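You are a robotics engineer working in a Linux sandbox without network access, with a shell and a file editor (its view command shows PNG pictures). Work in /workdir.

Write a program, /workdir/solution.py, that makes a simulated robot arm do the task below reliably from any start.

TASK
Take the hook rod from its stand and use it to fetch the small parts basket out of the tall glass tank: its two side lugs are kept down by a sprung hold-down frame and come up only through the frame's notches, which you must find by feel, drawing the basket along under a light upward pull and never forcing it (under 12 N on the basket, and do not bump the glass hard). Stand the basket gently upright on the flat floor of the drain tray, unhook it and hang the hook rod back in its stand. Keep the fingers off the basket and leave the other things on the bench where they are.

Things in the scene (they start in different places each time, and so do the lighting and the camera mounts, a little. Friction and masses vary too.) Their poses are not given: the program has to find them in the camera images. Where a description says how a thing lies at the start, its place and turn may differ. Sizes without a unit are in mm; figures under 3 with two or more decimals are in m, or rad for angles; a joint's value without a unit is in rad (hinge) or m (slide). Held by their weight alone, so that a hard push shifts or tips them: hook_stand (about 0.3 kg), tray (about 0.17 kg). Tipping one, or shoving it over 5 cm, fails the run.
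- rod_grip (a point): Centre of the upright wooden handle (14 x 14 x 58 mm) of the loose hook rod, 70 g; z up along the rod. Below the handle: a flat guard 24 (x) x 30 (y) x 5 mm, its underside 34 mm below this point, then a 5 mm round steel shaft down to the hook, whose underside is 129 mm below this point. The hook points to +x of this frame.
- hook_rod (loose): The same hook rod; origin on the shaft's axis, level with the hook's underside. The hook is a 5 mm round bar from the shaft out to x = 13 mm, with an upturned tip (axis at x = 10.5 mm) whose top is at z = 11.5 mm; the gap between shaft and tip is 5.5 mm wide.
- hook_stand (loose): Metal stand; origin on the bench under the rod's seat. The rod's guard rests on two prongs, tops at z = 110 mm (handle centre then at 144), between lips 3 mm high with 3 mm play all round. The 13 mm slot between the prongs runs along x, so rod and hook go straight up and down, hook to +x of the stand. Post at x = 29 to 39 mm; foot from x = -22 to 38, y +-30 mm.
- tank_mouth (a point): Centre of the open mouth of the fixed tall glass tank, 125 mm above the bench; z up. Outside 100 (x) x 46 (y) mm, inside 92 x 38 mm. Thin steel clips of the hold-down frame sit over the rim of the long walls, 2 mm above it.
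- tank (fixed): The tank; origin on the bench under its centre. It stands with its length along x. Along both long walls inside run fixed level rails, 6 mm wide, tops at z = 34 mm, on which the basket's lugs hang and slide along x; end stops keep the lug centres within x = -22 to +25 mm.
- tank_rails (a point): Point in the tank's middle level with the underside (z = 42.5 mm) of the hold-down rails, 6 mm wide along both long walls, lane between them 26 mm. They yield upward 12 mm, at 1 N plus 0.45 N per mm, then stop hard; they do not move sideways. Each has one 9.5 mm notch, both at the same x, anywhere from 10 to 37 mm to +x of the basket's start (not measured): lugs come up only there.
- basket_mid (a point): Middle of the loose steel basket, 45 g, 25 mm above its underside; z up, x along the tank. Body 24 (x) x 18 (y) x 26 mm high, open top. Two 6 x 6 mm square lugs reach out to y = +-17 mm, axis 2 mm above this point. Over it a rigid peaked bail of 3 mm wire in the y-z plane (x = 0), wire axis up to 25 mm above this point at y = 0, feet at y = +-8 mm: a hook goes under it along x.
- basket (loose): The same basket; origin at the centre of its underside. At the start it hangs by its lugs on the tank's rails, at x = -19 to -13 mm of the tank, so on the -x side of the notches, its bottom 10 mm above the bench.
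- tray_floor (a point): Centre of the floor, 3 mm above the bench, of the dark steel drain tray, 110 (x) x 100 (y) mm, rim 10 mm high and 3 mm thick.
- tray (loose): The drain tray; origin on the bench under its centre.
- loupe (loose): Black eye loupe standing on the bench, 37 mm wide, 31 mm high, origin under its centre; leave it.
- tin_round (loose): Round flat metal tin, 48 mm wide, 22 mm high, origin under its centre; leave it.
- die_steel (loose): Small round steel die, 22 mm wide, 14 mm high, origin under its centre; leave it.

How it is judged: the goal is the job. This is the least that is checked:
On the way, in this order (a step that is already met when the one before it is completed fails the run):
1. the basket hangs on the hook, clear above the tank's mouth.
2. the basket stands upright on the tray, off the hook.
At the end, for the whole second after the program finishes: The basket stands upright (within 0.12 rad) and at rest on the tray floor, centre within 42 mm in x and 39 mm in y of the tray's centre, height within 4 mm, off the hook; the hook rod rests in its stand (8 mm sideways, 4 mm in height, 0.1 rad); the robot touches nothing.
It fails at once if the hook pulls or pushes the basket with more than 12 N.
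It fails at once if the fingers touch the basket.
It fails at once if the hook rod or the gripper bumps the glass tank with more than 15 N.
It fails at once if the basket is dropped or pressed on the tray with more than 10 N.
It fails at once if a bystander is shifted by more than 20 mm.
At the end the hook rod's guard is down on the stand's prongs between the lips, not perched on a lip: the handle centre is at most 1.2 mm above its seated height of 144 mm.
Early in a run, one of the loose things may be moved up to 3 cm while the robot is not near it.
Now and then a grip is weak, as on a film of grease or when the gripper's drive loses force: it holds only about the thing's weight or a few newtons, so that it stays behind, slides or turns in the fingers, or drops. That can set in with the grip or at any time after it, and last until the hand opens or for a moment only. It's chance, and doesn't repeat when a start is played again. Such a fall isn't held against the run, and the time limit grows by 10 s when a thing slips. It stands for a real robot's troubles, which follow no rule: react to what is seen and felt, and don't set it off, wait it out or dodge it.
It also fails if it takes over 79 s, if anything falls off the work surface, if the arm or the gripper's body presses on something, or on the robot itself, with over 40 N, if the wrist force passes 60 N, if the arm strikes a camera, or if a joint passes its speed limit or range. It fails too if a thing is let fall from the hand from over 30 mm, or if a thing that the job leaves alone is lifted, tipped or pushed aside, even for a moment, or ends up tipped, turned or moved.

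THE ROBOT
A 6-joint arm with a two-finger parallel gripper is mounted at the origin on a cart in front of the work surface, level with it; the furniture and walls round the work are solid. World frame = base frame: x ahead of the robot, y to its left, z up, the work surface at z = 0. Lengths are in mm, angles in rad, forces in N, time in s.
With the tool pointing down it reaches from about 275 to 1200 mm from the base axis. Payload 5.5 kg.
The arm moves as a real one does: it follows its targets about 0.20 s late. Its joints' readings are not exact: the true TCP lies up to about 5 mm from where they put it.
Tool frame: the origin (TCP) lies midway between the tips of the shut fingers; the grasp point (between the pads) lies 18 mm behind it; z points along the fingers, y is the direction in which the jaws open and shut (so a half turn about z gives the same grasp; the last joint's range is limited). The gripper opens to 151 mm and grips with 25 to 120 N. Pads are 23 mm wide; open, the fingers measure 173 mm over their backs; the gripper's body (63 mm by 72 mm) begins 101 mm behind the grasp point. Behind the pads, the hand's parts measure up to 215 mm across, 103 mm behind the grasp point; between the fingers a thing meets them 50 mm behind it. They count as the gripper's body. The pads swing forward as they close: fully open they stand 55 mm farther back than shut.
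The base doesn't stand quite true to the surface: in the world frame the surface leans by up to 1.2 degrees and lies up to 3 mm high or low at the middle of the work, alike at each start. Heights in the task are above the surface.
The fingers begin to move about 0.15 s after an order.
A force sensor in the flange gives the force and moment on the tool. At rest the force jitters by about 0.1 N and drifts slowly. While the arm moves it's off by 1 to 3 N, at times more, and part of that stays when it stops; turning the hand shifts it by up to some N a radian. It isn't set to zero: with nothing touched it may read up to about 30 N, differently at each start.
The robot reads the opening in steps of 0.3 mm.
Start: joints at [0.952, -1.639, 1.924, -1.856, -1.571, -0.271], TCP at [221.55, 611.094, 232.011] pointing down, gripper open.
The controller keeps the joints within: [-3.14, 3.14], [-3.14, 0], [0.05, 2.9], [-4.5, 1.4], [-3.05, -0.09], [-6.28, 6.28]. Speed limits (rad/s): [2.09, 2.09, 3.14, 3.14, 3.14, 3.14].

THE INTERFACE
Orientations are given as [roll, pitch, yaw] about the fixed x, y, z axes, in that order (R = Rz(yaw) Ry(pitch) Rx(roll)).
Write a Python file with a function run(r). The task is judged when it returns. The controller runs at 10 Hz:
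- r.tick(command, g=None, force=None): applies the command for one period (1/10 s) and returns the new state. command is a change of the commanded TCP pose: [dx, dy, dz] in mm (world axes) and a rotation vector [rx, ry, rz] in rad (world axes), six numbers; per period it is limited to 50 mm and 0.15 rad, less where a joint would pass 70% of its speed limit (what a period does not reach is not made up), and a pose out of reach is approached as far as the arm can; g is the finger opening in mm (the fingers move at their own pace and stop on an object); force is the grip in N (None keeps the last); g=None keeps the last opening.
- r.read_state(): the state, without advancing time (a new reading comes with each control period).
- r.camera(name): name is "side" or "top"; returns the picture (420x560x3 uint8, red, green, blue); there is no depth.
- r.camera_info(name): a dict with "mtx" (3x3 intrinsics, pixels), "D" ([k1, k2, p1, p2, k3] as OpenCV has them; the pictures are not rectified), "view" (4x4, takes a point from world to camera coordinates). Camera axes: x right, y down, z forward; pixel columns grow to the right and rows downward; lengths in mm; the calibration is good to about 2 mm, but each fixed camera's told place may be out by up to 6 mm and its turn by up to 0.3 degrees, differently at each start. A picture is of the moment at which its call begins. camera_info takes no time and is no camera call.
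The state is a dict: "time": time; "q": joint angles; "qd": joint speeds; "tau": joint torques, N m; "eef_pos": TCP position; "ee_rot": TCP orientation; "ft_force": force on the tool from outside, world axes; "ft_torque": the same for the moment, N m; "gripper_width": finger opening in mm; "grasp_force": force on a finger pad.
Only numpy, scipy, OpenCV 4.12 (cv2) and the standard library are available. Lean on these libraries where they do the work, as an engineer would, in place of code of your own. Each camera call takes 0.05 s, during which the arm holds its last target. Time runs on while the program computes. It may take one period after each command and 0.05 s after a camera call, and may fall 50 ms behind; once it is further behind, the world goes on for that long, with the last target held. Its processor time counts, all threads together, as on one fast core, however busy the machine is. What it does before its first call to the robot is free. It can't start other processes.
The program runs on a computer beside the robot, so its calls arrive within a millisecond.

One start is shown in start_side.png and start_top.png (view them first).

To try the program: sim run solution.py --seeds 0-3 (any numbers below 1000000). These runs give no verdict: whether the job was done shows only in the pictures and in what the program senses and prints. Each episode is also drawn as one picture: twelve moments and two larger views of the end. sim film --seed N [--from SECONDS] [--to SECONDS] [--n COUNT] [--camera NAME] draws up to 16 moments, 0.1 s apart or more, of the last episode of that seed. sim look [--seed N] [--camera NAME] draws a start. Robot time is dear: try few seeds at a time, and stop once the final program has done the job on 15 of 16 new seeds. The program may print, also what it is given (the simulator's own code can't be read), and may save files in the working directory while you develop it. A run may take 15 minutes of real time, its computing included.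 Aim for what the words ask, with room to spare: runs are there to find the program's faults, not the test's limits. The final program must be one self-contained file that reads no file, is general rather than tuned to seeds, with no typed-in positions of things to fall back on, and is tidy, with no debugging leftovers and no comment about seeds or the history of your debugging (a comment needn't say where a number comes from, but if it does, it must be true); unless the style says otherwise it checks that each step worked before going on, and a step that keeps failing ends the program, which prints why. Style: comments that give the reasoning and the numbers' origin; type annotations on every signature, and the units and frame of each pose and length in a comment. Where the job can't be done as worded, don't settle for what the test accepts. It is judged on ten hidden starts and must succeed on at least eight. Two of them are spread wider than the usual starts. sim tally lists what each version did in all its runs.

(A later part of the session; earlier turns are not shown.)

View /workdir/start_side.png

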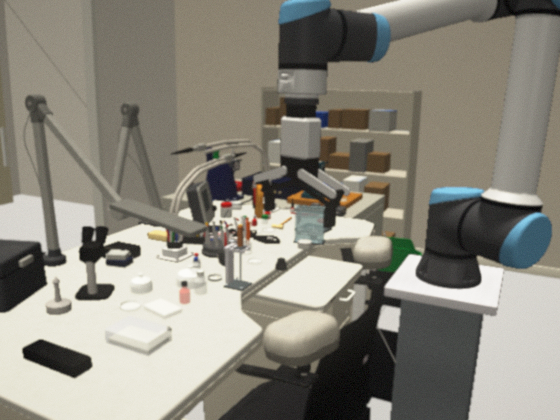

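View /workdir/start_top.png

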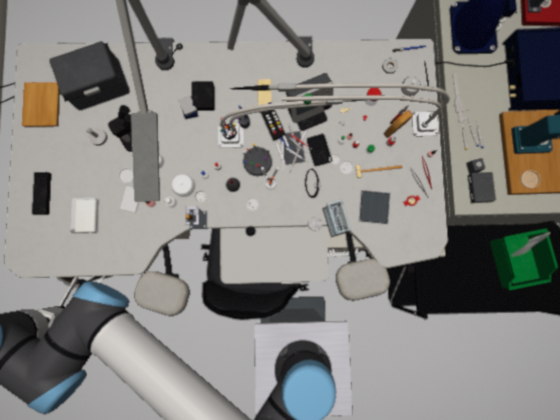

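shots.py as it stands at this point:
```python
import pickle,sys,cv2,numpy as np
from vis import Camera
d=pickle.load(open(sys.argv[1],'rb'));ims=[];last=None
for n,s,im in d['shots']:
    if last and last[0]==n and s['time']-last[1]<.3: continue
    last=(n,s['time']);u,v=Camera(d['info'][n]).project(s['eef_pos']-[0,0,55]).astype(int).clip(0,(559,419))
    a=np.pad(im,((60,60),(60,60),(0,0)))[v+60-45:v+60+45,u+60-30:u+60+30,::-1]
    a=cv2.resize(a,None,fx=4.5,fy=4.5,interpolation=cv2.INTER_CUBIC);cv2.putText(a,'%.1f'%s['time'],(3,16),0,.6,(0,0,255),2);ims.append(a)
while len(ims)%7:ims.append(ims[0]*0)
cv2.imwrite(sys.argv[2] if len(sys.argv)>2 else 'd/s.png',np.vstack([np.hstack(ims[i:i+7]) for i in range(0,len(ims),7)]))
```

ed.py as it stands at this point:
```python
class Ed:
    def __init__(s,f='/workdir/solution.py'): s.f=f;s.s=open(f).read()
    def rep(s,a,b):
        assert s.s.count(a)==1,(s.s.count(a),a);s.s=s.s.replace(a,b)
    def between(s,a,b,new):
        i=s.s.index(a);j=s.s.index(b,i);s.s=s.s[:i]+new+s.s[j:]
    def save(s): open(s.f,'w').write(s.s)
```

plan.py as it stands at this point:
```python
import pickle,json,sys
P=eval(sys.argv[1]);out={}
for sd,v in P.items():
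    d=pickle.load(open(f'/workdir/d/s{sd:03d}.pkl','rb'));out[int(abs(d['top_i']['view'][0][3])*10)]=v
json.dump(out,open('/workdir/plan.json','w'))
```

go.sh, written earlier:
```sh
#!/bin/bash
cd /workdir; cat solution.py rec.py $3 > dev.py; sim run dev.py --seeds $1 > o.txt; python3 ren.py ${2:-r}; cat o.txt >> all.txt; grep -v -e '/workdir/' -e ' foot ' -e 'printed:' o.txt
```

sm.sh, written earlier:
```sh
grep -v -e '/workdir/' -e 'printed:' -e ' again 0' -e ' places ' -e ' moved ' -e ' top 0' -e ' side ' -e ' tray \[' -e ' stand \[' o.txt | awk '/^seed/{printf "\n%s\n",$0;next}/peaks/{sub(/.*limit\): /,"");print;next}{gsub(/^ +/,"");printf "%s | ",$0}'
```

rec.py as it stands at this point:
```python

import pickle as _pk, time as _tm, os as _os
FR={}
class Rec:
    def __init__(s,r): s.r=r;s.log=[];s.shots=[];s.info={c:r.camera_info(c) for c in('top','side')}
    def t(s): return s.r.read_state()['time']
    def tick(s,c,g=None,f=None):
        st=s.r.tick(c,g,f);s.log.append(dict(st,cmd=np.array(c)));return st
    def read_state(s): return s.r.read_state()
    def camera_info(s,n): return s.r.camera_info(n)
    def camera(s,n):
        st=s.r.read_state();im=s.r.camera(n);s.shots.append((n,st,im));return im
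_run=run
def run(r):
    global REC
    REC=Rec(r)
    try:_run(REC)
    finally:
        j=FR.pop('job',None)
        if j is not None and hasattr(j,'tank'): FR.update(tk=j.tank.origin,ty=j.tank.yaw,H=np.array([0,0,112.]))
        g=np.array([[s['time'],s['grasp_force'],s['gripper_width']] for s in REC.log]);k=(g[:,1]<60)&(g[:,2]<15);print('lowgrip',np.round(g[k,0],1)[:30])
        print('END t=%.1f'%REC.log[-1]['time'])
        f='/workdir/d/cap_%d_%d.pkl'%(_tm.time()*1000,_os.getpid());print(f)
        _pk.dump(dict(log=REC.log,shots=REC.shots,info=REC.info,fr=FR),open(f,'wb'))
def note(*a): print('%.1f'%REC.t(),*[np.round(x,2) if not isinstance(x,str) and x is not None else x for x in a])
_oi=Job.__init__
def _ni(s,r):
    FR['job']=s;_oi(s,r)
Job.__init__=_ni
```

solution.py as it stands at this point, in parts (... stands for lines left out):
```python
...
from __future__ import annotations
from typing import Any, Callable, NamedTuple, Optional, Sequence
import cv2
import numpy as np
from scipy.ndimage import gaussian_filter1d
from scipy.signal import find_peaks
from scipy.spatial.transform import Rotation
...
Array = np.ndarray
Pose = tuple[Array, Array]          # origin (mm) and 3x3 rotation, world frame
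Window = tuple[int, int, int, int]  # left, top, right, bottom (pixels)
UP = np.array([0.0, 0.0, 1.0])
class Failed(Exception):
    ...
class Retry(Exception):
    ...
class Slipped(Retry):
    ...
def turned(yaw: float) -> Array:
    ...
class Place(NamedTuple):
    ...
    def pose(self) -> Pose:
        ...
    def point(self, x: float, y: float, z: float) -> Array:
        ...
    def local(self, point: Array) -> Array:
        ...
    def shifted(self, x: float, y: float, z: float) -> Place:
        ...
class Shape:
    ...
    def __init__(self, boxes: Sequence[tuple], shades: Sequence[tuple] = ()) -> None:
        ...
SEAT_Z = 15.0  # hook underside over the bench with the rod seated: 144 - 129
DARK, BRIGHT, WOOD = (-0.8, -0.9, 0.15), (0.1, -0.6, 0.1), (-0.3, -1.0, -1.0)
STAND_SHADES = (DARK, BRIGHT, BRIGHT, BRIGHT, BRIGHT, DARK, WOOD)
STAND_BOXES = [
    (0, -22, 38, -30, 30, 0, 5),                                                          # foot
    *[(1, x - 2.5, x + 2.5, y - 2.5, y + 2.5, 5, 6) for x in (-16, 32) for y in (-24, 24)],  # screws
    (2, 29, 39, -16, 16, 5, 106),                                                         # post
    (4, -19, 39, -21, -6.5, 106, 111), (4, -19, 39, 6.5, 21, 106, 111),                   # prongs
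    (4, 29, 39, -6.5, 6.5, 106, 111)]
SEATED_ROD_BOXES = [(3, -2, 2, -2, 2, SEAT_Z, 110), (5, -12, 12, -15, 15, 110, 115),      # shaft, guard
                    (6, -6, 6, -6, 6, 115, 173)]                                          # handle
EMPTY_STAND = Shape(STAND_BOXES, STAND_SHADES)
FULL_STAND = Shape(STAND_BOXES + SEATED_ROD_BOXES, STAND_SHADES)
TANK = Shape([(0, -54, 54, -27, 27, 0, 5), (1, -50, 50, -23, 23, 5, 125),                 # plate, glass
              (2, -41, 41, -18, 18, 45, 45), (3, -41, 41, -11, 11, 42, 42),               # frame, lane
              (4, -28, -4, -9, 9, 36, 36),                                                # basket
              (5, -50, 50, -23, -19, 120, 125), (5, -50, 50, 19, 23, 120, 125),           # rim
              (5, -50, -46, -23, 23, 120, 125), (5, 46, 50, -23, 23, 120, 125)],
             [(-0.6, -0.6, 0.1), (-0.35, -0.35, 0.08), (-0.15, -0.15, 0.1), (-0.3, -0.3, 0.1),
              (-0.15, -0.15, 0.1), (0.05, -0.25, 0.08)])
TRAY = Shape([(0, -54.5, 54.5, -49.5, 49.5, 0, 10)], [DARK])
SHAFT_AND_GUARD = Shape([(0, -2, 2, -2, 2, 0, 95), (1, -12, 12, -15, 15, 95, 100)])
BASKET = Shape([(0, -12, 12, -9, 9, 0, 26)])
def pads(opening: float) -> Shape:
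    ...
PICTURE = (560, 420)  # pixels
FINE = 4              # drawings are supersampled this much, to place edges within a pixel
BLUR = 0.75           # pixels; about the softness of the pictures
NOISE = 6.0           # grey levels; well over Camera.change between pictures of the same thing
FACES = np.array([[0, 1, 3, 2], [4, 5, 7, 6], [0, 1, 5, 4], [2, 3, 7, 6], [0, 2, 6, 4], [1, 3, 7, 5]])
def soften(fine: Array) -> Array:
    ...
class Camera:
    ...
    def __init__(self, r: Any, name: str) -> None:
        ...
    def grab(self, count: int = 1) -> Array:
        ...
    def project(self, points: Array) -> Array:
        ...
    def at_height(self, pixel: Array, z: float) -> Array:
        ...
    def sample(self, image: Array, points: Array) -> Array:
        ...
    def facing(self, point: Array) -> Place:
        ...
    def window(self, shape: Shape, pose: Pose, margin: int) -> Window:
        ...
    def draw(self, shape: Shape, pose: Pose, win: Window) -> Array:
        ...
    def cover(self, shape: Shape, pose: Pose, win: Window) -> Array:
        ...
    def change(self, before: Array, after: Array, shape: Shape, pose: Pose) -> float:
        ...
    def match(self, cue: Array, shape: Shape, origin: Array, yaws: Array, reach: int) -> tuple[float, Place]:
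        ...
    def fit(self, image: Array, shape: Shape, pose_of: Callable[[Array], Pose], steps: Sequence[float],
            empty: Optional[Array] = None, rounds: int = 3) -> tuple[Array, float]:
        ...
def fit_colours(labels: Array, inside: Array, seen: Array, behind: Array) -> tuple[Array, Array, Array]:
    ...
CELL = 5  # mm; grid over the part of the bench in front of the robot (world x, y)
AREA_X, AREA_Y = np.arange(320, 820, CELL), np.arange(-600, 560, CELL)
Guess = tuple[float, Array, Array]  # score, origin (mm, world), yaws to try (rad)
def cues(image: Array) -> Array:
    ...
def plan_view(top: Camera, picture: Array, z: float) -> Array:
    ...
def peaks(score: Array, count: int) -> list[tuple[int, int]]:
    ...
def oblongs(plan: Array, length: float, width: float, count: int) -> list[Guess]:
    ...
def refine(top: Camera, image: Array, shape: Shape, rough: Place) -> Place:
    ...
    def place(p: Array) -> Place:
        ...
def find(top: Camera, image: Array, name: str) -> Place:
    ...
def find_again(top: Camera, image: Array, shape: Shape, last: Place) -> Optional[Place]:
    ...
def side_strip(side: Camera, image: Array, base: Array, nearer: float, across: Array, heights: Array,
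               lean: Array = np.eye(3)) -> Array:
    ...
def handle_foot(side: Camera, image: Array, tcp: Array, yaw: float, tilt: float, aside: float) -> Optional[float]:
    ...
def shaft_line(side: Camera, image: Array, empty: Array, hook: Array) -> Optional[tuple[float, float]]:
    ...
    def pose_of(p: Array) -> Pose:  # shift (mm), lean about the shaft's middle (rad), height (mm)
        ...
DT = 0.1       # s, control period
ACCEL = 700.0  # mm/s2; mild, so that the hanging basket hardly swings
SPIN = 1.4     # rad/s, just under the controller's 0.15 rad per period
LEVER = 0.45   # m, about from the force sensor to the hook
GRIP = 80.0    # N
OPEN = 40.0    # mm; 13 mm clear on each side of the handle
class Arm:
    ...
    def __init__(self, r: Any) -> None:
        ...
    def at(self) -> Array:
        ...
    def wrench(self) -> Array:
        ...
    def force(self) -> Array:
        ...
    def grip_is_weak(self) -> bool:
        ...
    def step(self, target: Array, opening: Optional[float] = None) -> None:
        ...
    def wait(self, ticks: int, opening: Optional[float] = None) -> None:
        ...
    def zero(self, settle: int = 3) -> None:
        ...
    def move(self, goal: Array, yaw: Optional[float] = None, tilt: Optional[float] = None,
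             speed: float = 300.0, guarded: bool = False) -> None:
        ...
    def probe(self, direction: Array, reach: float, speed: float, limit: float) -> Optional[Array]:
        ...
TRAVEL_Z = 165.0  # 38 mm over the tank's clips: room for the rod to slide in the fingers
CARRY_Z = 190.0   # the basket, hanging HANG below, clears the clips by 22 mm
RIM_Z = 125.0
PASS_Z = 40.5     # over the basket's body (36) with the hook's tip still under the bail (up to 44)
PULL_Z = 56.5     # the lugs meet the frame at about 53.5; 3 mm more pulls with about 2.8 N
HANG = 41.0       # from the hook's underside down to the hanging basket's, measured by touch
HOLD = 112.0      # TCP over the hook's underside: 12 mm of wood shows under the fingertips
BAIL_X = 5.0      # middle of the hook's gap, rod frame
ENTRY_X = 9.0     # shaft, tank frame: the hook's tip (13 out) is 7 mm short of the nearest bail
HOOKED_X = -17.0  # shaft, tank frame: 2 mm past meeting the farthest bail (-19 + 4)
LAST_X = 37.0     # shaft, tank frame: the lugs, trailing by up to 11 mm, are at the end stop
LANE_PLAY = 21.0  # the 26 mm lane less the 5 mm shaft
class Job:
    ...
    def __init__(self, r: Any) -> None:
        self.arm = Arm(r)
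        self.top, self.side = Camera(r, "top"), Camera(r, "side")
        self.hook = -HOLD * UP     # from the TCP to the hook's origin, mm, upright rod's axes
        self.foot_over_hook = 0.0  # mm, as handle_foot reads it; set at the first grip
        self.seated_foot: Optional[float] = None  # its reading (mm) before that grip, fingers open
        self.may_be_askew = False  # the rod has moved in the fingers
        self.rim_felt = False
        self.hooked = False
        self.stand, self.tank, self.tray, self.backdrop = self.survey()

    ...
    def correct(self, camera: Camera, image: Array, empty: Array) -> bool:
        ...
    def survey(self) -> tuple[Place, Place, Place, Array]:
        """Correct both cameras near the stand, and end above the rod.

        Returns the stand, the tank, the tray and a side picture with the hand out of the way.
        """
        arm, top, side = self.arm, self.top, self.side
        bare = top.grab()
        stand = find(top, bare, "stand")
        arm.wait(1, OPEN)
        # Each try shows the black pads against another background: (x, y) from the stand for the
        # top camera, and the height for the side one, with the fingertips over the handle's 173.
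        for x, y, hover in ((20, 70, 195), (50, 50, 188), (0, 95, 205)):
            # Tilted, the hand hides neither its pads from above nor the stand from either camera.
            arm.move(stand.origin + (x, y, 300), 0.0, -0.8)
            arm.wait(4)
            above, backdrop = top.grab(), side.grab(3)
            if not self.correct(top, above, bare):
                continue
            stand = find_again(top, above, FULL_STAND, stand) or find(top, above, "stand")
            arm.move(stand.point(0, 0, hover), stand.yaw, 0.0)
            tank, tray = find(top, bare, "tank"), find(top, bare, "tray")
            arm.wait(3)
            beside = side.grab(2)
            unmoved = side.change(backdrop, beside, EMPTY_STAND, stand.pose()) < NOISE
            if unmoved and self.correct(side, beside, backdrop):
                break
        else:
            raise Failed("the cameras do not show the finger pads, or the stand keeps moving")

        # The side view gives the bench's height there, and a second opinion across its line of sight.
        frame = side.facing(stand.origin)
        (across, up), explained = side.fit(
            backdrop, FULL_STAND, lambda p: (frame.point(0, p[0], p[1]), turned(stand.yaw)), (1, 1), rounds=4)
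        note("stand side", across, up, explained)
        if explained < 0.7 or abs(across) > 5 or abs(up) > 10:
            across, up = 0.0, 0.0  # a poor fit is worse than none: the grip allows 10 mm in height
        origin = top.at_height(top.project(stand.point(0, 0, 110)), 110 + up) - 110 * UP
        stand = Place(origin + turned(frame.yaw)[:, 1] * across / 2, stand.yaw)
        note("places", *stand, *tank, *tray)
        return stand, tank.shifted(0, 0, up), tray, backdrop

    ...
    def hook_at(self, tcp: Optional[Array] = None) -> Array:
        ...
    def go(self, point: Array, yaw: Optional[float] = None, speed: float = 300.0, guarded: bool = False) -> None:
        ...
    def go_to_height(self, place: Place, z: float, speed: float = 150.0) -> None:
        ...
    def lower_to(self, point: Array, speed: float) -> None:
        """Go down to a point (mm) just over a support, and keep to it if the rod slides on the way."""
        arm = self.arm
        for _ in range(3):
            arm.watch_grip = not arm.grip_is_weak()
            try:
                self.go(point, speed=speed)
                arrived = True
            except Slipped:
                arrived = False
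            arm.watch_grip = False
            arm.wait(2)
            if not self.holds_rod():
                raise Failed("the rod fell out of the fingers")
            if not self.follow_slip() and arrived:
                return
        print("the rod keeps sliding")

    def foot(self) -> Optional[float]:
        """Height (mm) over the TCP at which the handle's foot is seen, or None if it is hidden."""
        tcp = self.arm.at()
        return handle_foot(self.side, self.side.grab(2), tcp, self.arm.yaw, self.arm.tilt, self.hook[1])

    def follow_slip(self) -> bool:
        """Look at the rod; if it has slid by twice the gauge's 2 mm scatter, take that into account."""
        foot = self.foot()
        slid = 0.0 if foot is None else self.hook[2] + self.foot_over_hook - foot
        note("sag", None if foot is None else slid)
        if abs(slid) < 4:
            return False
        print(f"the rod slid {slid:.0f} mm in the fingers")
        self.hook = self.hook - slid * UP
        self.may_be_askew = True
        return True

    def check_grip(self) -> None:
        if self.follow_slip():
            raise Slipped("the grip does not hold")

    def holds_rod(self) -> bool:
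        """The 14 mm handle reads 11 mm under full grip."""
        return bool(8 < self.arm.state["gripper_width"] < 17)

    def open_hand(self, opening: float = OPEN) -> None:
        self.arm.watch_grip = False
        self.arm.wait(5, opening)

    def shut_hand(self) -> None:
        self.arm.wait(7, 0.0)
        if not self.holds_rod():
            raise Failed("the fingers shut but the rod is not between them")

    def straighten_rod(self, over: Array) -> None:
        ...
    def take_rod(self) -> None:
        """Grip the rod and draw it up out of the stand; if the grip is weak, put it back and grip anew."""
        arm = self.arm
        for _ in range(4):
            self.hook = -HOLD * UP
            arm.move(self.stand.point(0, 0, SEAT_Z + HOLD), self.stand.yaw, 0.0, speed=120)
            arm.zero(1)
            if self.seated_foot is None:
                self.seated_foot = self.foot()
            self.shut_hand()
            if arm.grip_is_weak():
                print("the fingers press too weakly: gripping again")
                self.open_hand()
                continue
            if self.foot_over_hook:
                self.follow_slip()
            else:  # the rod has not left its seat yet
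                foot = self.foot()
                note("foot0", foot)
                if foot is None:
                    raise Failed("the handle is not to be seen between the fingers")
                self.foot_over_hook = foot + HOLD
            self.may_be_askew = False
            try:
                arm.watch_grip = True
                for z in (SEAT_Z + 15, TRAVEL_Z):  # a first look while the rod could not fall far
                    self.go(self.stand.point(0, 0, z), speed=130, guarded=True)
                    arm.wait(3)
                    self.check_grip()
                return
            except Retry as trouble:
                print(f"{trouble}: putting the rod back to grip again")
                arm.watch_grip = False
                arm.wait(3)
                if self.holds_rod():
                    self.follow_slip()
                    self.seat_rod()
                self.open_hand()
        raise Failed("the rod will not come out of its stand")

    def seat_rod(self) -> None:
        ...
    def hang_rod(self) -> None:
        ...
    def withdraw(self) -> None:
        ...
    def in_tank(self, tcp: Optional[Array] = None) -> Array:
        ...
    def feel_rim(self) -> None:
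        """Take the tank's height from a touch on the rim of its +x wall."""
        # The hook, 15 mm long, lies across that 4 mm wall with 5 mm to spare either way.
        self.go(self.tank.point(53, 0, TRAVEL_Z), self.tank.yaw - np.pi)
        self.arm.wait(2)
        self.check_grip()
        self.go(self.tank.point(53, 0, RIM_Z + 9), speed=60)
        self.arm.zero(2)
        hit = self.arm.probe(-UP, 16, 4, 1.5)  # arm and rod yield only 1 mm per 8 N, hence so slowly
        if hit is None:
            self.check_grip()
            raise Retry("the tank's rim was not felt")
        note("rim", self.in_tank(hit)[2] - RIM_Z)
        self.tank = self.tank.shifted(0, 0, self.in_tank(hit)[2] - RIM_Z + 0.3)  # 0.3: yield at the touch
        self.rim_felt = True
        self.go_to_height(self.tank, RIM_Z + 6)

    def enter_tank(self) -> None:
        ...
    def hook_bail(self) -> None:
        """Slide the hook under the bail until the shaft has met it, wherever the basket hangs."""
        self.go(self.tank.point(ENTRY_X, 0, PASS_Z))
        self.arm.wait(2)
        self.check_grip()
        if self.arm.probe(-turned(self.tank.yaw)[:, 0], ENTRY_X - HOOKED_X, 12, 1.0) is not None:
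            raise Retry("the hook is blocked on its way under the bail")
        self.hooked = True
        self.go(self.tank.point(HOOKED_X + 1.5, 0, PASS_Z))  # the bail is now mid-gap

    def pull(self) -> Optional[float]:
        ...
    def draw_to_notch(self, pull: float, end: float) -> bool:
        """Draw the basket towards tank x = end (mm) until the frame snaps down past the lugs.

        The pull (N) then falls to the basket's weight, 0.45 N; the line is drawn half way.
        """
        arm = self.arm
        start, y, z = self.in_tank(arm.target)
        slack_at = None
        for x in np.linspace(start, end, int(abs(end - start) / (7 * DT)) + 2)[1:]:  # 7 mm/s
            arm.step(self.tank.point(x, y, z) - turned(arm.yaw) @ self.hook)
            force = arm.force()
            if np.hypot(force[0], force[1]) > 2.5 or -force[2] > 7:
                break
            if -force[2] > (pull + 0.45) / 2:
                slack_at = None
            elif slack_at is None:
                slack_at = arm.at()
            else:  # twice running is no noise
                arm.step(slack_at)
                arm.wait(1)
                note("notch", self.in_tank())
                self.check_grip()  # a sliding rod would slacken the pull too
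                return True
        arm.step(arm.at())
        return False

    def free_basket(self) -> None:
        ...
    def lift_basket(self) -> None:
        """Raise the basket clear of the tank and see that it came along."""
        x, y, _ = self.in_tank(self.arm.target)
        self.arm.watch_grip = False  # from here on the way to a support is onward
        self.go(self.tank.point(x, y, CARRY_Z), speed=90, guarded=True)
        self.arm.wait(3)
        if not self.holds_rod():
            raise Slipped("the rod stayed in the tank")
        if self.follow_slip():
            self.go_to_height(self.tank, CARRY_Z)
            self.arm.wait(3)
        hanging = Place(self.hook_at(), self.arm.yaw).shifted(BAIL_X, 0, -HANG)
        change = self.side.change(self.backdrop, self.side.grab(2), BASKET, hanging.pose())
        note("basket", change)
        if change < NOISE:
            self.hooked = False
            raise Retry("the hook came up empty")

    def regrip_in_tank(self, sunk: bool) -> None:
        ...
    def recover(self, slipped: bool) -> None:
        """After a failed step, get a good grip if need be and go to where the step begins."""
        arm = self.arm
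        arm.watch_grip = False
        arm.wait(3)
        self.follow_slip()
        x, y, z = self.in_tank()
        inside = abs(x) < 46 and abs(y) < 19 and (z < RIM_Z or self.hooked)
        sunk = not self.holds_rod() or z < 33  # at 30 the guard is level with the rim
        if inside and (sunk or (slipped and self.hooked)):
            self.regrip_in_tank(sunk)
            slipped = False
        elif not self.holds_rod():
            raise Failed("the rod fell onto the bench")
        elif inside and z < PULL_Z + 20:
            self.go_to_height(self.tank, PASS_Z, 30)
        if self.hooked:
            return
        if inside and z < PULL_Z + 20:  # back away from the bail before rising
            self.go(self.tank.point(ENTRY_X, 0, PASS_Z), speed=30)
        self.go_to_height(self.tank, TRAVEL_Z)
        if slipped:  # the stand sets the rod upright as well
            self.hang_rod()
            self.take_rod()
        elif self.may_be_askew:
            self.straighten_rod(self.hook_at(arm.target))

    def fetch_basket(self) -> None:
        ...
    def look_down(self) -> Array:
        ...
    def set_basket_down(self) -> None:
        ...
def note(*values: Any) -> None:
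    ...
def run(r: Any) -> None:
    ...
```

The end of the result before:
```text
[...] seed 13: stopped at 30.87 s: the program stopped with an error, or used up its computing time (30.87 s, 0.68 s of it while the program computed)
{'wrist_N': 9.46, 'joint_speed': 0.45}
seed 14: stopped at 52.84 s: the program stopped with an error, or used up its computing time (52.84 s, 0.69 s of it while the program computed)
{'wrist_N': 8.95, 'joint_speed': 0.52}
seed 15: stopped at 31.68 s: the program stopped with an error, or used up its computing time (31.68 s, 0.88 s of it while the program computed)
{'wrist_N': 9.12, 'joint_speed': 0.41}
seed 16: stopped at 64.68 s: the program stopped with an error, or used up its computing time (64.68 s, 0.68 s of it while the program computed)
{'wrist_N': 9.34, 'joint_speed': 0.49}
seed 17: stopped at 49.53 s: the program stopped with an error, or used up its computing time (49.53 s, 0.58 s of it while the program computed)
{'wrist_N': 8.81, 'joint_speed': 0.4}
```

```bash
cd /workdir; python3 shots.py d/i012.pkl; python3 plot.py d/i012.pkl 20 44
```

View /workdir/d/s.png

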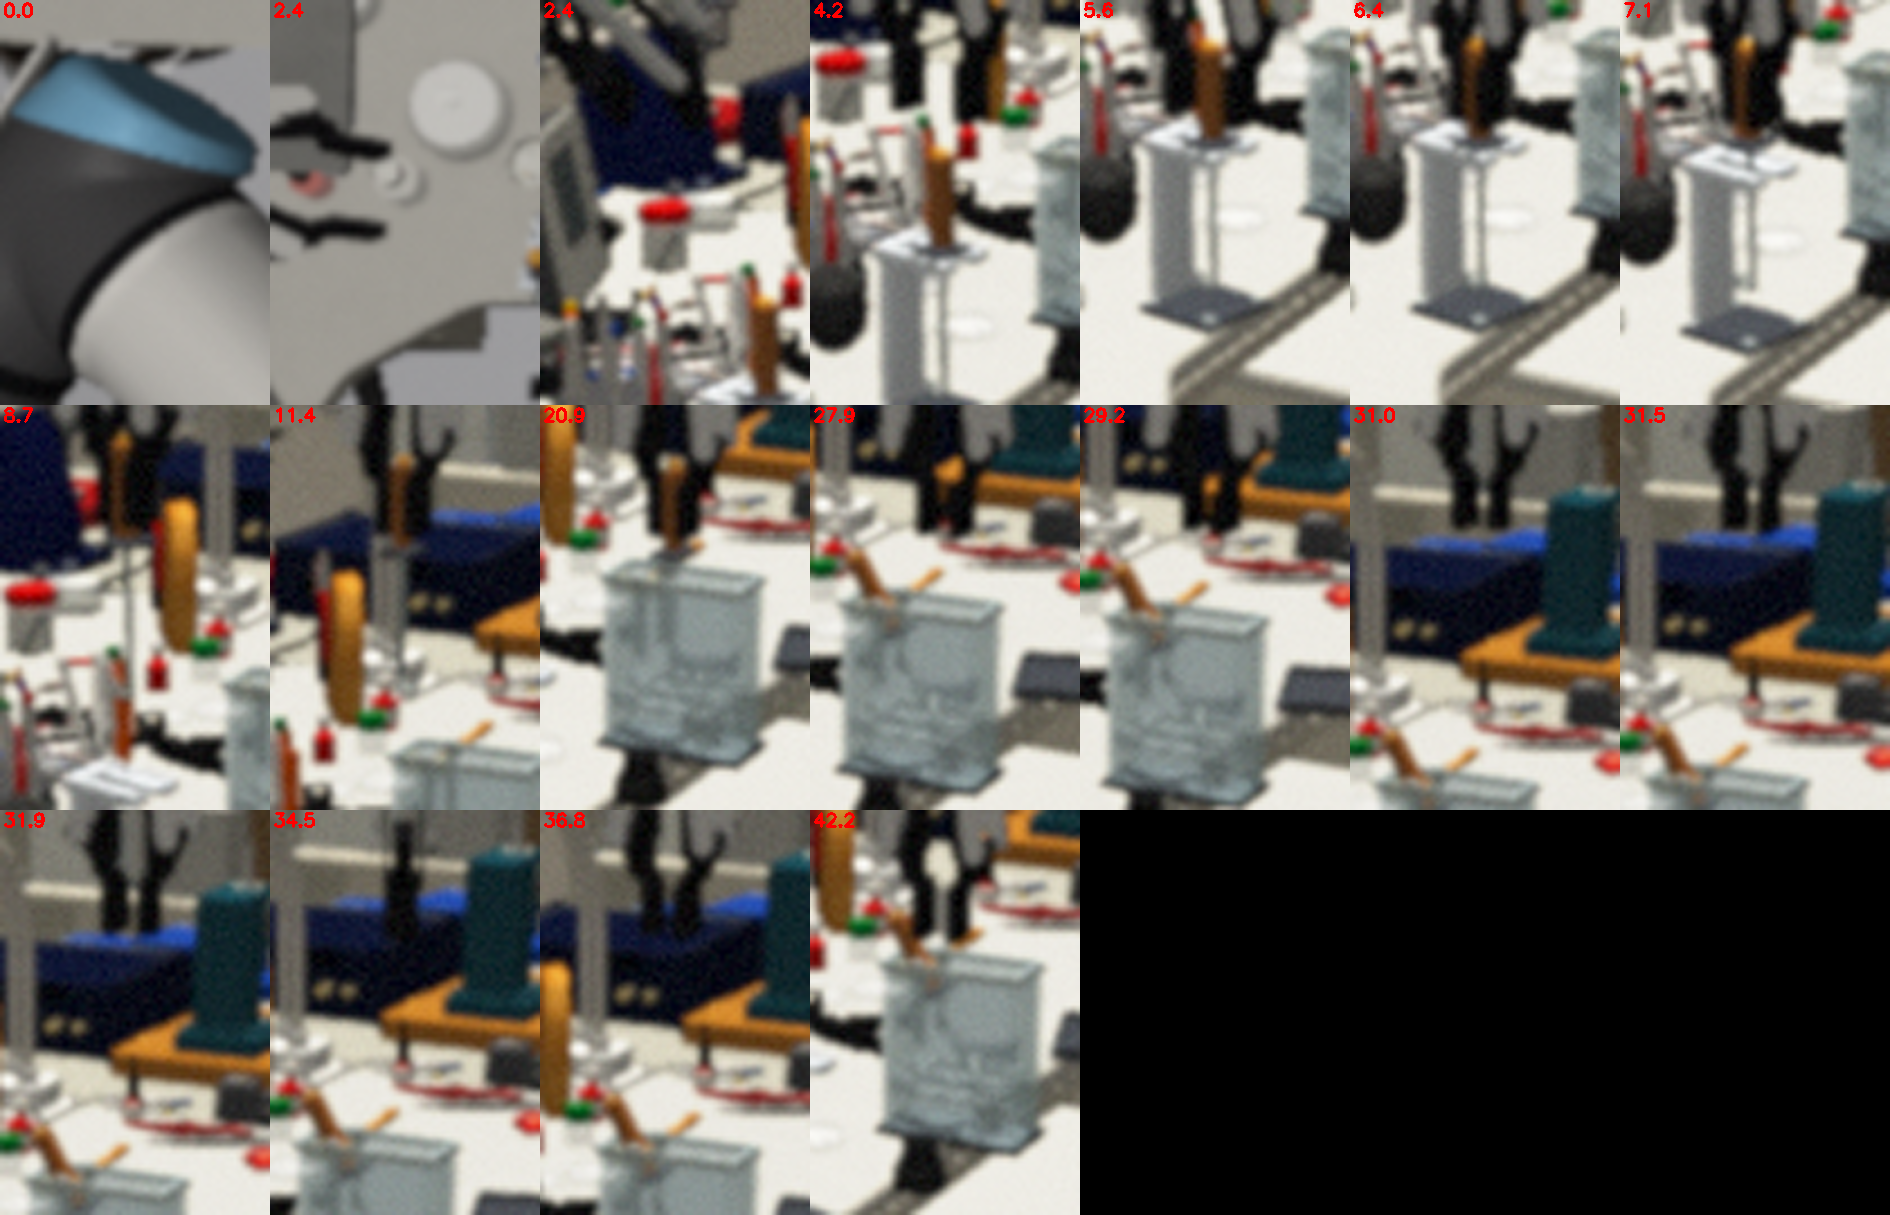

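```bash
cd /workdir; python3 - <<'E'
from ed import Ed
e=Ed()
e.between('    def follow_slip','    def open_hand','''    def follow_slip(self, least: float = 4.0) -> bool:
        """Look at the rod, and take a slide of least (mm) or more into account; the default is
        twice the gauge's scatter. Returns whether there was one."""
        if not self.holds_rod():
            raise Failed("the rod fell out of the fingers")
        foot = self.foot()
        slid = 0.0 if foot is None else self.hook[2] + self.foot_over_hook - foot
        note("sag", None if foot is None else slid)
        if -4 < slid < least:
            return False
        print(f"the rod slid {slid:.0f} mm in the fingers")
        self.hook = self.hook - slid * UP
        self.may_be_askew = True
        self.slides += 1
        return True

    def check_grip(self, least: float = 4.0) -> bool:
        """As follow_slip, but a grip that gives way twice, or by half the pads' length, must be renewed."""
        slid = self.follow_slip(least)
        if slid and (self.slides > 1 or -self.hook[2] > HOLD + 18):
            raise Slipped("the grip does not hold")
        return slid

    def holds_rod(self) -> bool:
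        """The 14 mm handle reads 11 mm under full grip."""
        return bool(8 < self.arm.state["gripper_width"] < 17)

''')
e.rep('''            raise Failed("the fingers shut but the rod is not between them")
''','''            raise Failed("the fingers shut but the rod is not between them")
        self.slides = 0
''')
e.rep('''        self.may_be_askew = False  # the rod''','''        self.slides = 0            # seen since the fingers last shut
        self.may_be_askew = False  # the rod''')
e.rep('''            if not self.holds_rod():
                raise Failed("the rod fell out of the fingers")
            if not self.follow_slip() and arrived''','''            if not self.follow_slip() and arrived''')
e.rep('''                    arm.wait(3)
                    self.check_grip()
                return''','''                    arm.wait(3)
                    if self.follow_slip():
                        raise Slipped("the grip does not hold")
                return''')
e.rep('''        if not self.holds_rod():
            raise Failed("the rod fell on the way back")
''','')
e.rep('''        self.arm.wait(2)
        self.check_grip()
        self.go(self.tank.point(53, 0, RIM_Z + 9)''','''        self.arm.wait(2)
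        self.check_grip(2.2)  # a slide overlooked now would go into the tank's height
        self.go(self.tank.point(53, 0, RIM_Z + 9)''')
e.rep('''        self.arm.wait(2)
        self.check_grip()
        if self.arm.probe(-turned''','''        self.arm.wait(2)
        if self.check_grip():
            self.go_to_height(self.tank, PASS_Z)
        if self.arm.probe(-turned''')
e.rep('''        self.check_grip()
        return None
''','''        if self.follow_slip():
            raise Slipped("the grip does not bear the pull")
        return None
''')
e.rep('''                self.check_grip()  # a sliding rod would slacken the pull too
''','''                if self.follow_slip():  # that would slacken the pull too
                    raise Slipped("the grip does not bear the pull")
''')
e.rep('''                    self.check_grip()
                    return
''','''                    if self.follow_slip():
                        raise Slipped("the grip does not bear the basket")
                    return
''')
e.rep('''        if not self.holds_rod():
            raise Slipped("the rod stayed in the tank")
''','')
e.rep('''        inside = abs(x) < 46 and abs(y) < 19 and (z < RIM_Z or self.hooked)
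        sunk = not self.holds_rod() or z < 33  # at 30 the guard is level with the rim
        if inside and (sunk or (slipped and self.hooked)):
            self.regrip_in_tank(sunk)
            slipped = False
        elif not self.holds_rod():
            raise Failed("the rod fell onto the bench")
        elif inside and z < PULL_Z + 20:
            self.go_to_height(self.tank, PASS_Z, 30)
        if self.hooked:
            return
        if inside and z < PULL_Z + 20:  # back away from the bail before rising
''','''        deep = abs(x) < 46 and abs(y) < 19 and z < PULL_Z + 20
        sunk = z < 33  # at 30 the guard is level with the rim
        if deep and (sunk or (slipped and self.hooked)):
            self.regrip_in_tank(sunk)
            slipped = False
        elif deep or self.hooked:
            self.go_to_height(self.tank, PASS_Z, 30)
        if self.hooked:
            return
        if deep:  # back away from the bail before rising
''')
e.save()
e=Ed('rec.py');e.rep('not isinstance(x,str) and','not isinstance(x,(str,bool)) and');e.save()
E
python3 plan.py "{12:('hook_bail',3.0,(13.972,0,1)),13:('enter_tank',1.0,(14.02,1,1)),15:('enter_tank',7.,(13.95,0,1)),14:('withdraw',9,(0,0,0,0,4)),16:('set_basket_down',1.,(14.03,1,1)),17:('withdraw',9,(0,0,0,-4.5,0))}"; ./go.sh 12-17 i inj.py >/dev/null; bash sm.sh | sed -E 's/[0-9.]+ sag -?[01]\.[0-9]+ \| //g' | cut -c1-1900
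```

```text

seed 12: ran (84.49 s, 0.99 s of it while the program computed)
{'wrist_N': 8.95, 'joint_speed': 0.38}
key 439 | 3.5 tank [0.73 0.08 0.14 0.18] | the fingers press too weakly: gripping again | 8.1 foot0 -11.5 | 16.4 rim 1.45 | 22.0 lane -0.58 22.0 | 25.0 INJECT [13.972, 0, 1] | 27.4 pull [-15.58   0.    56.38] 0.77 | 28.1 pull [-15.56  -0.    58.39] 0.66 | 28.8 pull [-15.59  -0.    60.37] 0.33 | 29.5 pull [-1.556e+01  1.000e-02  6.239e+01] 0.47 | 29.6 sag 7.75 | the rod slid 8 mm in the fingers | the grip does not bear the pull: trying again | 41.1 pull [-1.547e+01 -4.000e-02  5.639e+01] 0.69 | 41.8 pull [-1.557e+01 -2.000e-02  5.826e+01] 2.33 | 45.2 notch [ 5.72 -0.09 58.34] | 45.3 sag 2.89 | 46.6 sag 2.39 | 48.6 basket 106.65 | 55.4 sag 2.14 | 58.5 on tray 54.48 | 61.2 askew 0.72 -0.17 0.0 | 62.6 sag 2.89 | 63.5 sag 3.14 | 65.2 sag 2.89 | 66.2 sag 3.39 | 67.5 seat False 4.74 | the guard seems to be on a lip: trying beside it | 68.0 sag 3.64 | 69.2 seat False 4.78 | the guard seems to be on a lip: trying beside it | 69.8 sag 3.64 | 71.0 seat False 4.77 | the guard seems to be on a lip: trying beside it | 71.5 sag 3.64 | 72.5 seat False 5.39 | the guard seems to be on a lip: trying beside it | 73.0 sag 3.39 | 74.2 seat False 4.71 | the guard seems to be on a lip: trying beside it | 74.8 sag 3.39 | 76.0 seat False 4.72 | the guard seems to be on a lip: trying beside it | 76.5 sag 3.39 | 77.5 seat False 5.0 | the guard seems to be on a lip: trying beside it | 78.2 sag 3.39 | 79.5 seat False 4.7 | the guard seems to be on a lip: trying beside it | 80.0 sag 3.14 | 81.0 seat False 4.94 | the guard seems to be on a lip: trying beside it | 81.8 sag 3.39 | 83.0 seat False 4.73 | the guard seems to be on a lip: trying beside it | stopped: the rod's guard does not go down between the lips | lowgrip [ 6.2  6.3  6.4 25.2 25.3 25.4 25.5 25.6 25.7 25.8 25.9 26.  26.1 26.2 | 26.3 26.4 26.5 26.6 26.7 26.8 26.9 27.  27.1 27.2 27.3 27.4 27.5 27.6 | 27.7 27.8] | END t=83.0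 | 
seed 13: ran (76.48 s, 0.78 s of it while the program computed)
{'wrist_N': 9.53, 'joint_speed': 0.45}
key 826 | 3.8 tank [0.81 0.17 0.03 0.21] | 6.6 foot0 -11.5 | 9.9 INJECT [14.02, 1, 1] | 11.5 sag 3.5 | the rod slid 4 mm in the fingers | 14.4 rim 2.66 | the fingers lost their force: trying again | 18.0 sag 7.25 | the rod slid 7 mm in the fingers | 21.7 askew 0.59 0.25 0.01 | 28.9 seat False 0.59 | 30.2 left -11.0 -0.75 | 42.0 lane -0.54 21.98 | 47.4 pull [-15.73   0.15  56.16] 3.81 | 51.1 notch [7.430e+00 3.000e-02 5.633e+01] | 54.5 basket 43.52 | 64.6 on tray 38.01 | 73.0 seat False 0.59 | 74.1 left -10.5 -0.25 | done: the basket is on the tray and the rod in its stand | lowgrip [10.1 17.6] | END t=75.1 | 
seed 14: stopped at 79.00 s: out of time (79.0 s, 0.76 s of it while the program computed)
{'wrist_N': 8.96, 'joint_speed': 0.52}
key 809 | 3.9 tank [0.61 0.2  0.13 0.08] | 6.7 foot0 -12.0 | 15.4 rim 2.27 | 21.6 lane 4.16 22.03 | 27.0 pull [-1.574e+01  3.000e-02  5.617e+01] 3.33 | 31.7 notch [14.33 -0.06 56.31] | 31.8 sag -2.25 | 35.1 basket 30.47 | 44.7 on tray 38.06 | stand estimate shifted | 53.1 seat False 3.38 | the guard seems to be on a lip: trying beside it | 55.1 seat False 3.41 | the guard seems to be on a lip: trying beside it | 57.8 seat False 0.58 | 58.9 left -10.5 1.5 | the rod sits on a lip: seating it again | 60.1 sag 2.25 | 61.6 seat False 3.55 | the guard seems to be on a lip: trying beside it | 63.6 seat False 3.53 | the guard seems to be on a lip: trying beside it | 64.1 sag 2.5 | 64.8 seat False 6.51 | the guard seems to be on a lip: trying beside it | 66.0 seat False 6.55 | the guard seems to be on a lip: trying beside it | 66.7 sag 2.0 | 68.2 seat False 3.53 | 69.3 left -10.25 1.75 | the rod sits on a lip: seating it again | 70.5 sag 2.25 | 72.0 seat False 3.56 | the guard seems to be on a lip: trying beside it | 72.5 sag 2.0 | 74.0 seat False 3.54 | the guard seems to be on a lip: trying beside it | 75.2 seat False 6.48 | the guard seems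 to be on a lip: trying beside it | 76.4 seat False 6.54 | the guard seems to be on a lip: trying beside it | 77.1 sag 2.5 | 78.6 seat False 3.54 | lowgrip [] | END t=78.9 | 
seed 15: ran (89.39 s, 0.89 s of it while the program computed)
{'wrist_N': 9.0, 'joint_speed': 0.41}
key 742 | 4.0 tank [0.62 0.08 0.21 0.24] | 6.8 foot0 -11.5 | 14.7 rim 2.19 | 16.1 INJECT [13.95, 0, 1] | the rod gives way against the rail: trying again | 20.3 sag -2.25 | 24.2 askew 0.72 6.91 -0.05 | 31.5 seat False 0.16 | 32.7 left -10.5 -0.5 | the fingers lost their force: putting the rod back to grip again | 35.9 sag 4.0 | the rod slid 4 mm in the fingers | 41.3 seat False 0.67 | 53.8 lane -0.18 22.72 | 59.2 pull [-15.7    0.14  56.2 ] 3.47 | 64.1 notch [1.613e+01 5.000e-02 5.633e+01] | 67.5 basket 72.03 | 71.2 sag -2.0 | 77.6 on tray 43.42 | 85.9 seat False 0.6 | 87.0 left -11.0 -1.0 | done: the basket is on the tray and the rod in its stand | lowgrip [16.3 16.4 16.5 16.6 16.7 16.8 16.9 17.  17.1 17.2 17.3 17.4 17.5 17.6 | 17.7 17.8 17.9 18.  18.1 18.2 18.3 18.4 18.5 18.6 18.7 18.8 18.9 19. | 19.1 19.2] | END t=88.0 | 
seed 16: ran (54.38 s, 0.73 s of it while the program computed)
{'wrist_N': 9.3, 'joint_speed': 0.49}
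key 654 | 3.9 tank [0.65 0.04 0.11 0.14] | 6.6 foot0 -12.5 | 14.5 rim 2.99 | 20.7 lane 3.02 22.74 | 26.1 pull [-15.71   0.16  56.18] 3.53 | 29.8 notch [7.70e+00 4.00e-02 5.63e+01] | 33.2 basket 39.16 | 34.2 INJECT [14.03, 1, 1] | 42.5 on tray 44.48 | 51.0 seat False 0.66 | 52.1 left -12.75 -0.75 | done: the basket is on the tray and the rod in its stand | lowgrip [34.4] | END t=53.1 | 
seed 17: ran (53.38 s, 0.53 s of it while the program computed)
{'wrist_N': 8.1, 'joint_speed': 0.4}
key 774 | 3.6 tank [0.47 0.02 0.1  0.08] | 6.3 foot0 -12.75 | 14.5 rim 2.23 | 20.1 lane -0.54 21.97 | 25.5 pull [-15.68   0.17  56.19] 3.07 | 28.6 notch [ 3.51  0.06 56.3 ] | 32.0 basket 29.03 | 41.4 on tray 31.73 | stand estimate shifted | 50.0 seat False 0.54 | 51.1 left -12.25 0.0 | done: the basket is on the tray and the rod in its stand | lowgrip [] | END t=52.1 | 6 run |
```

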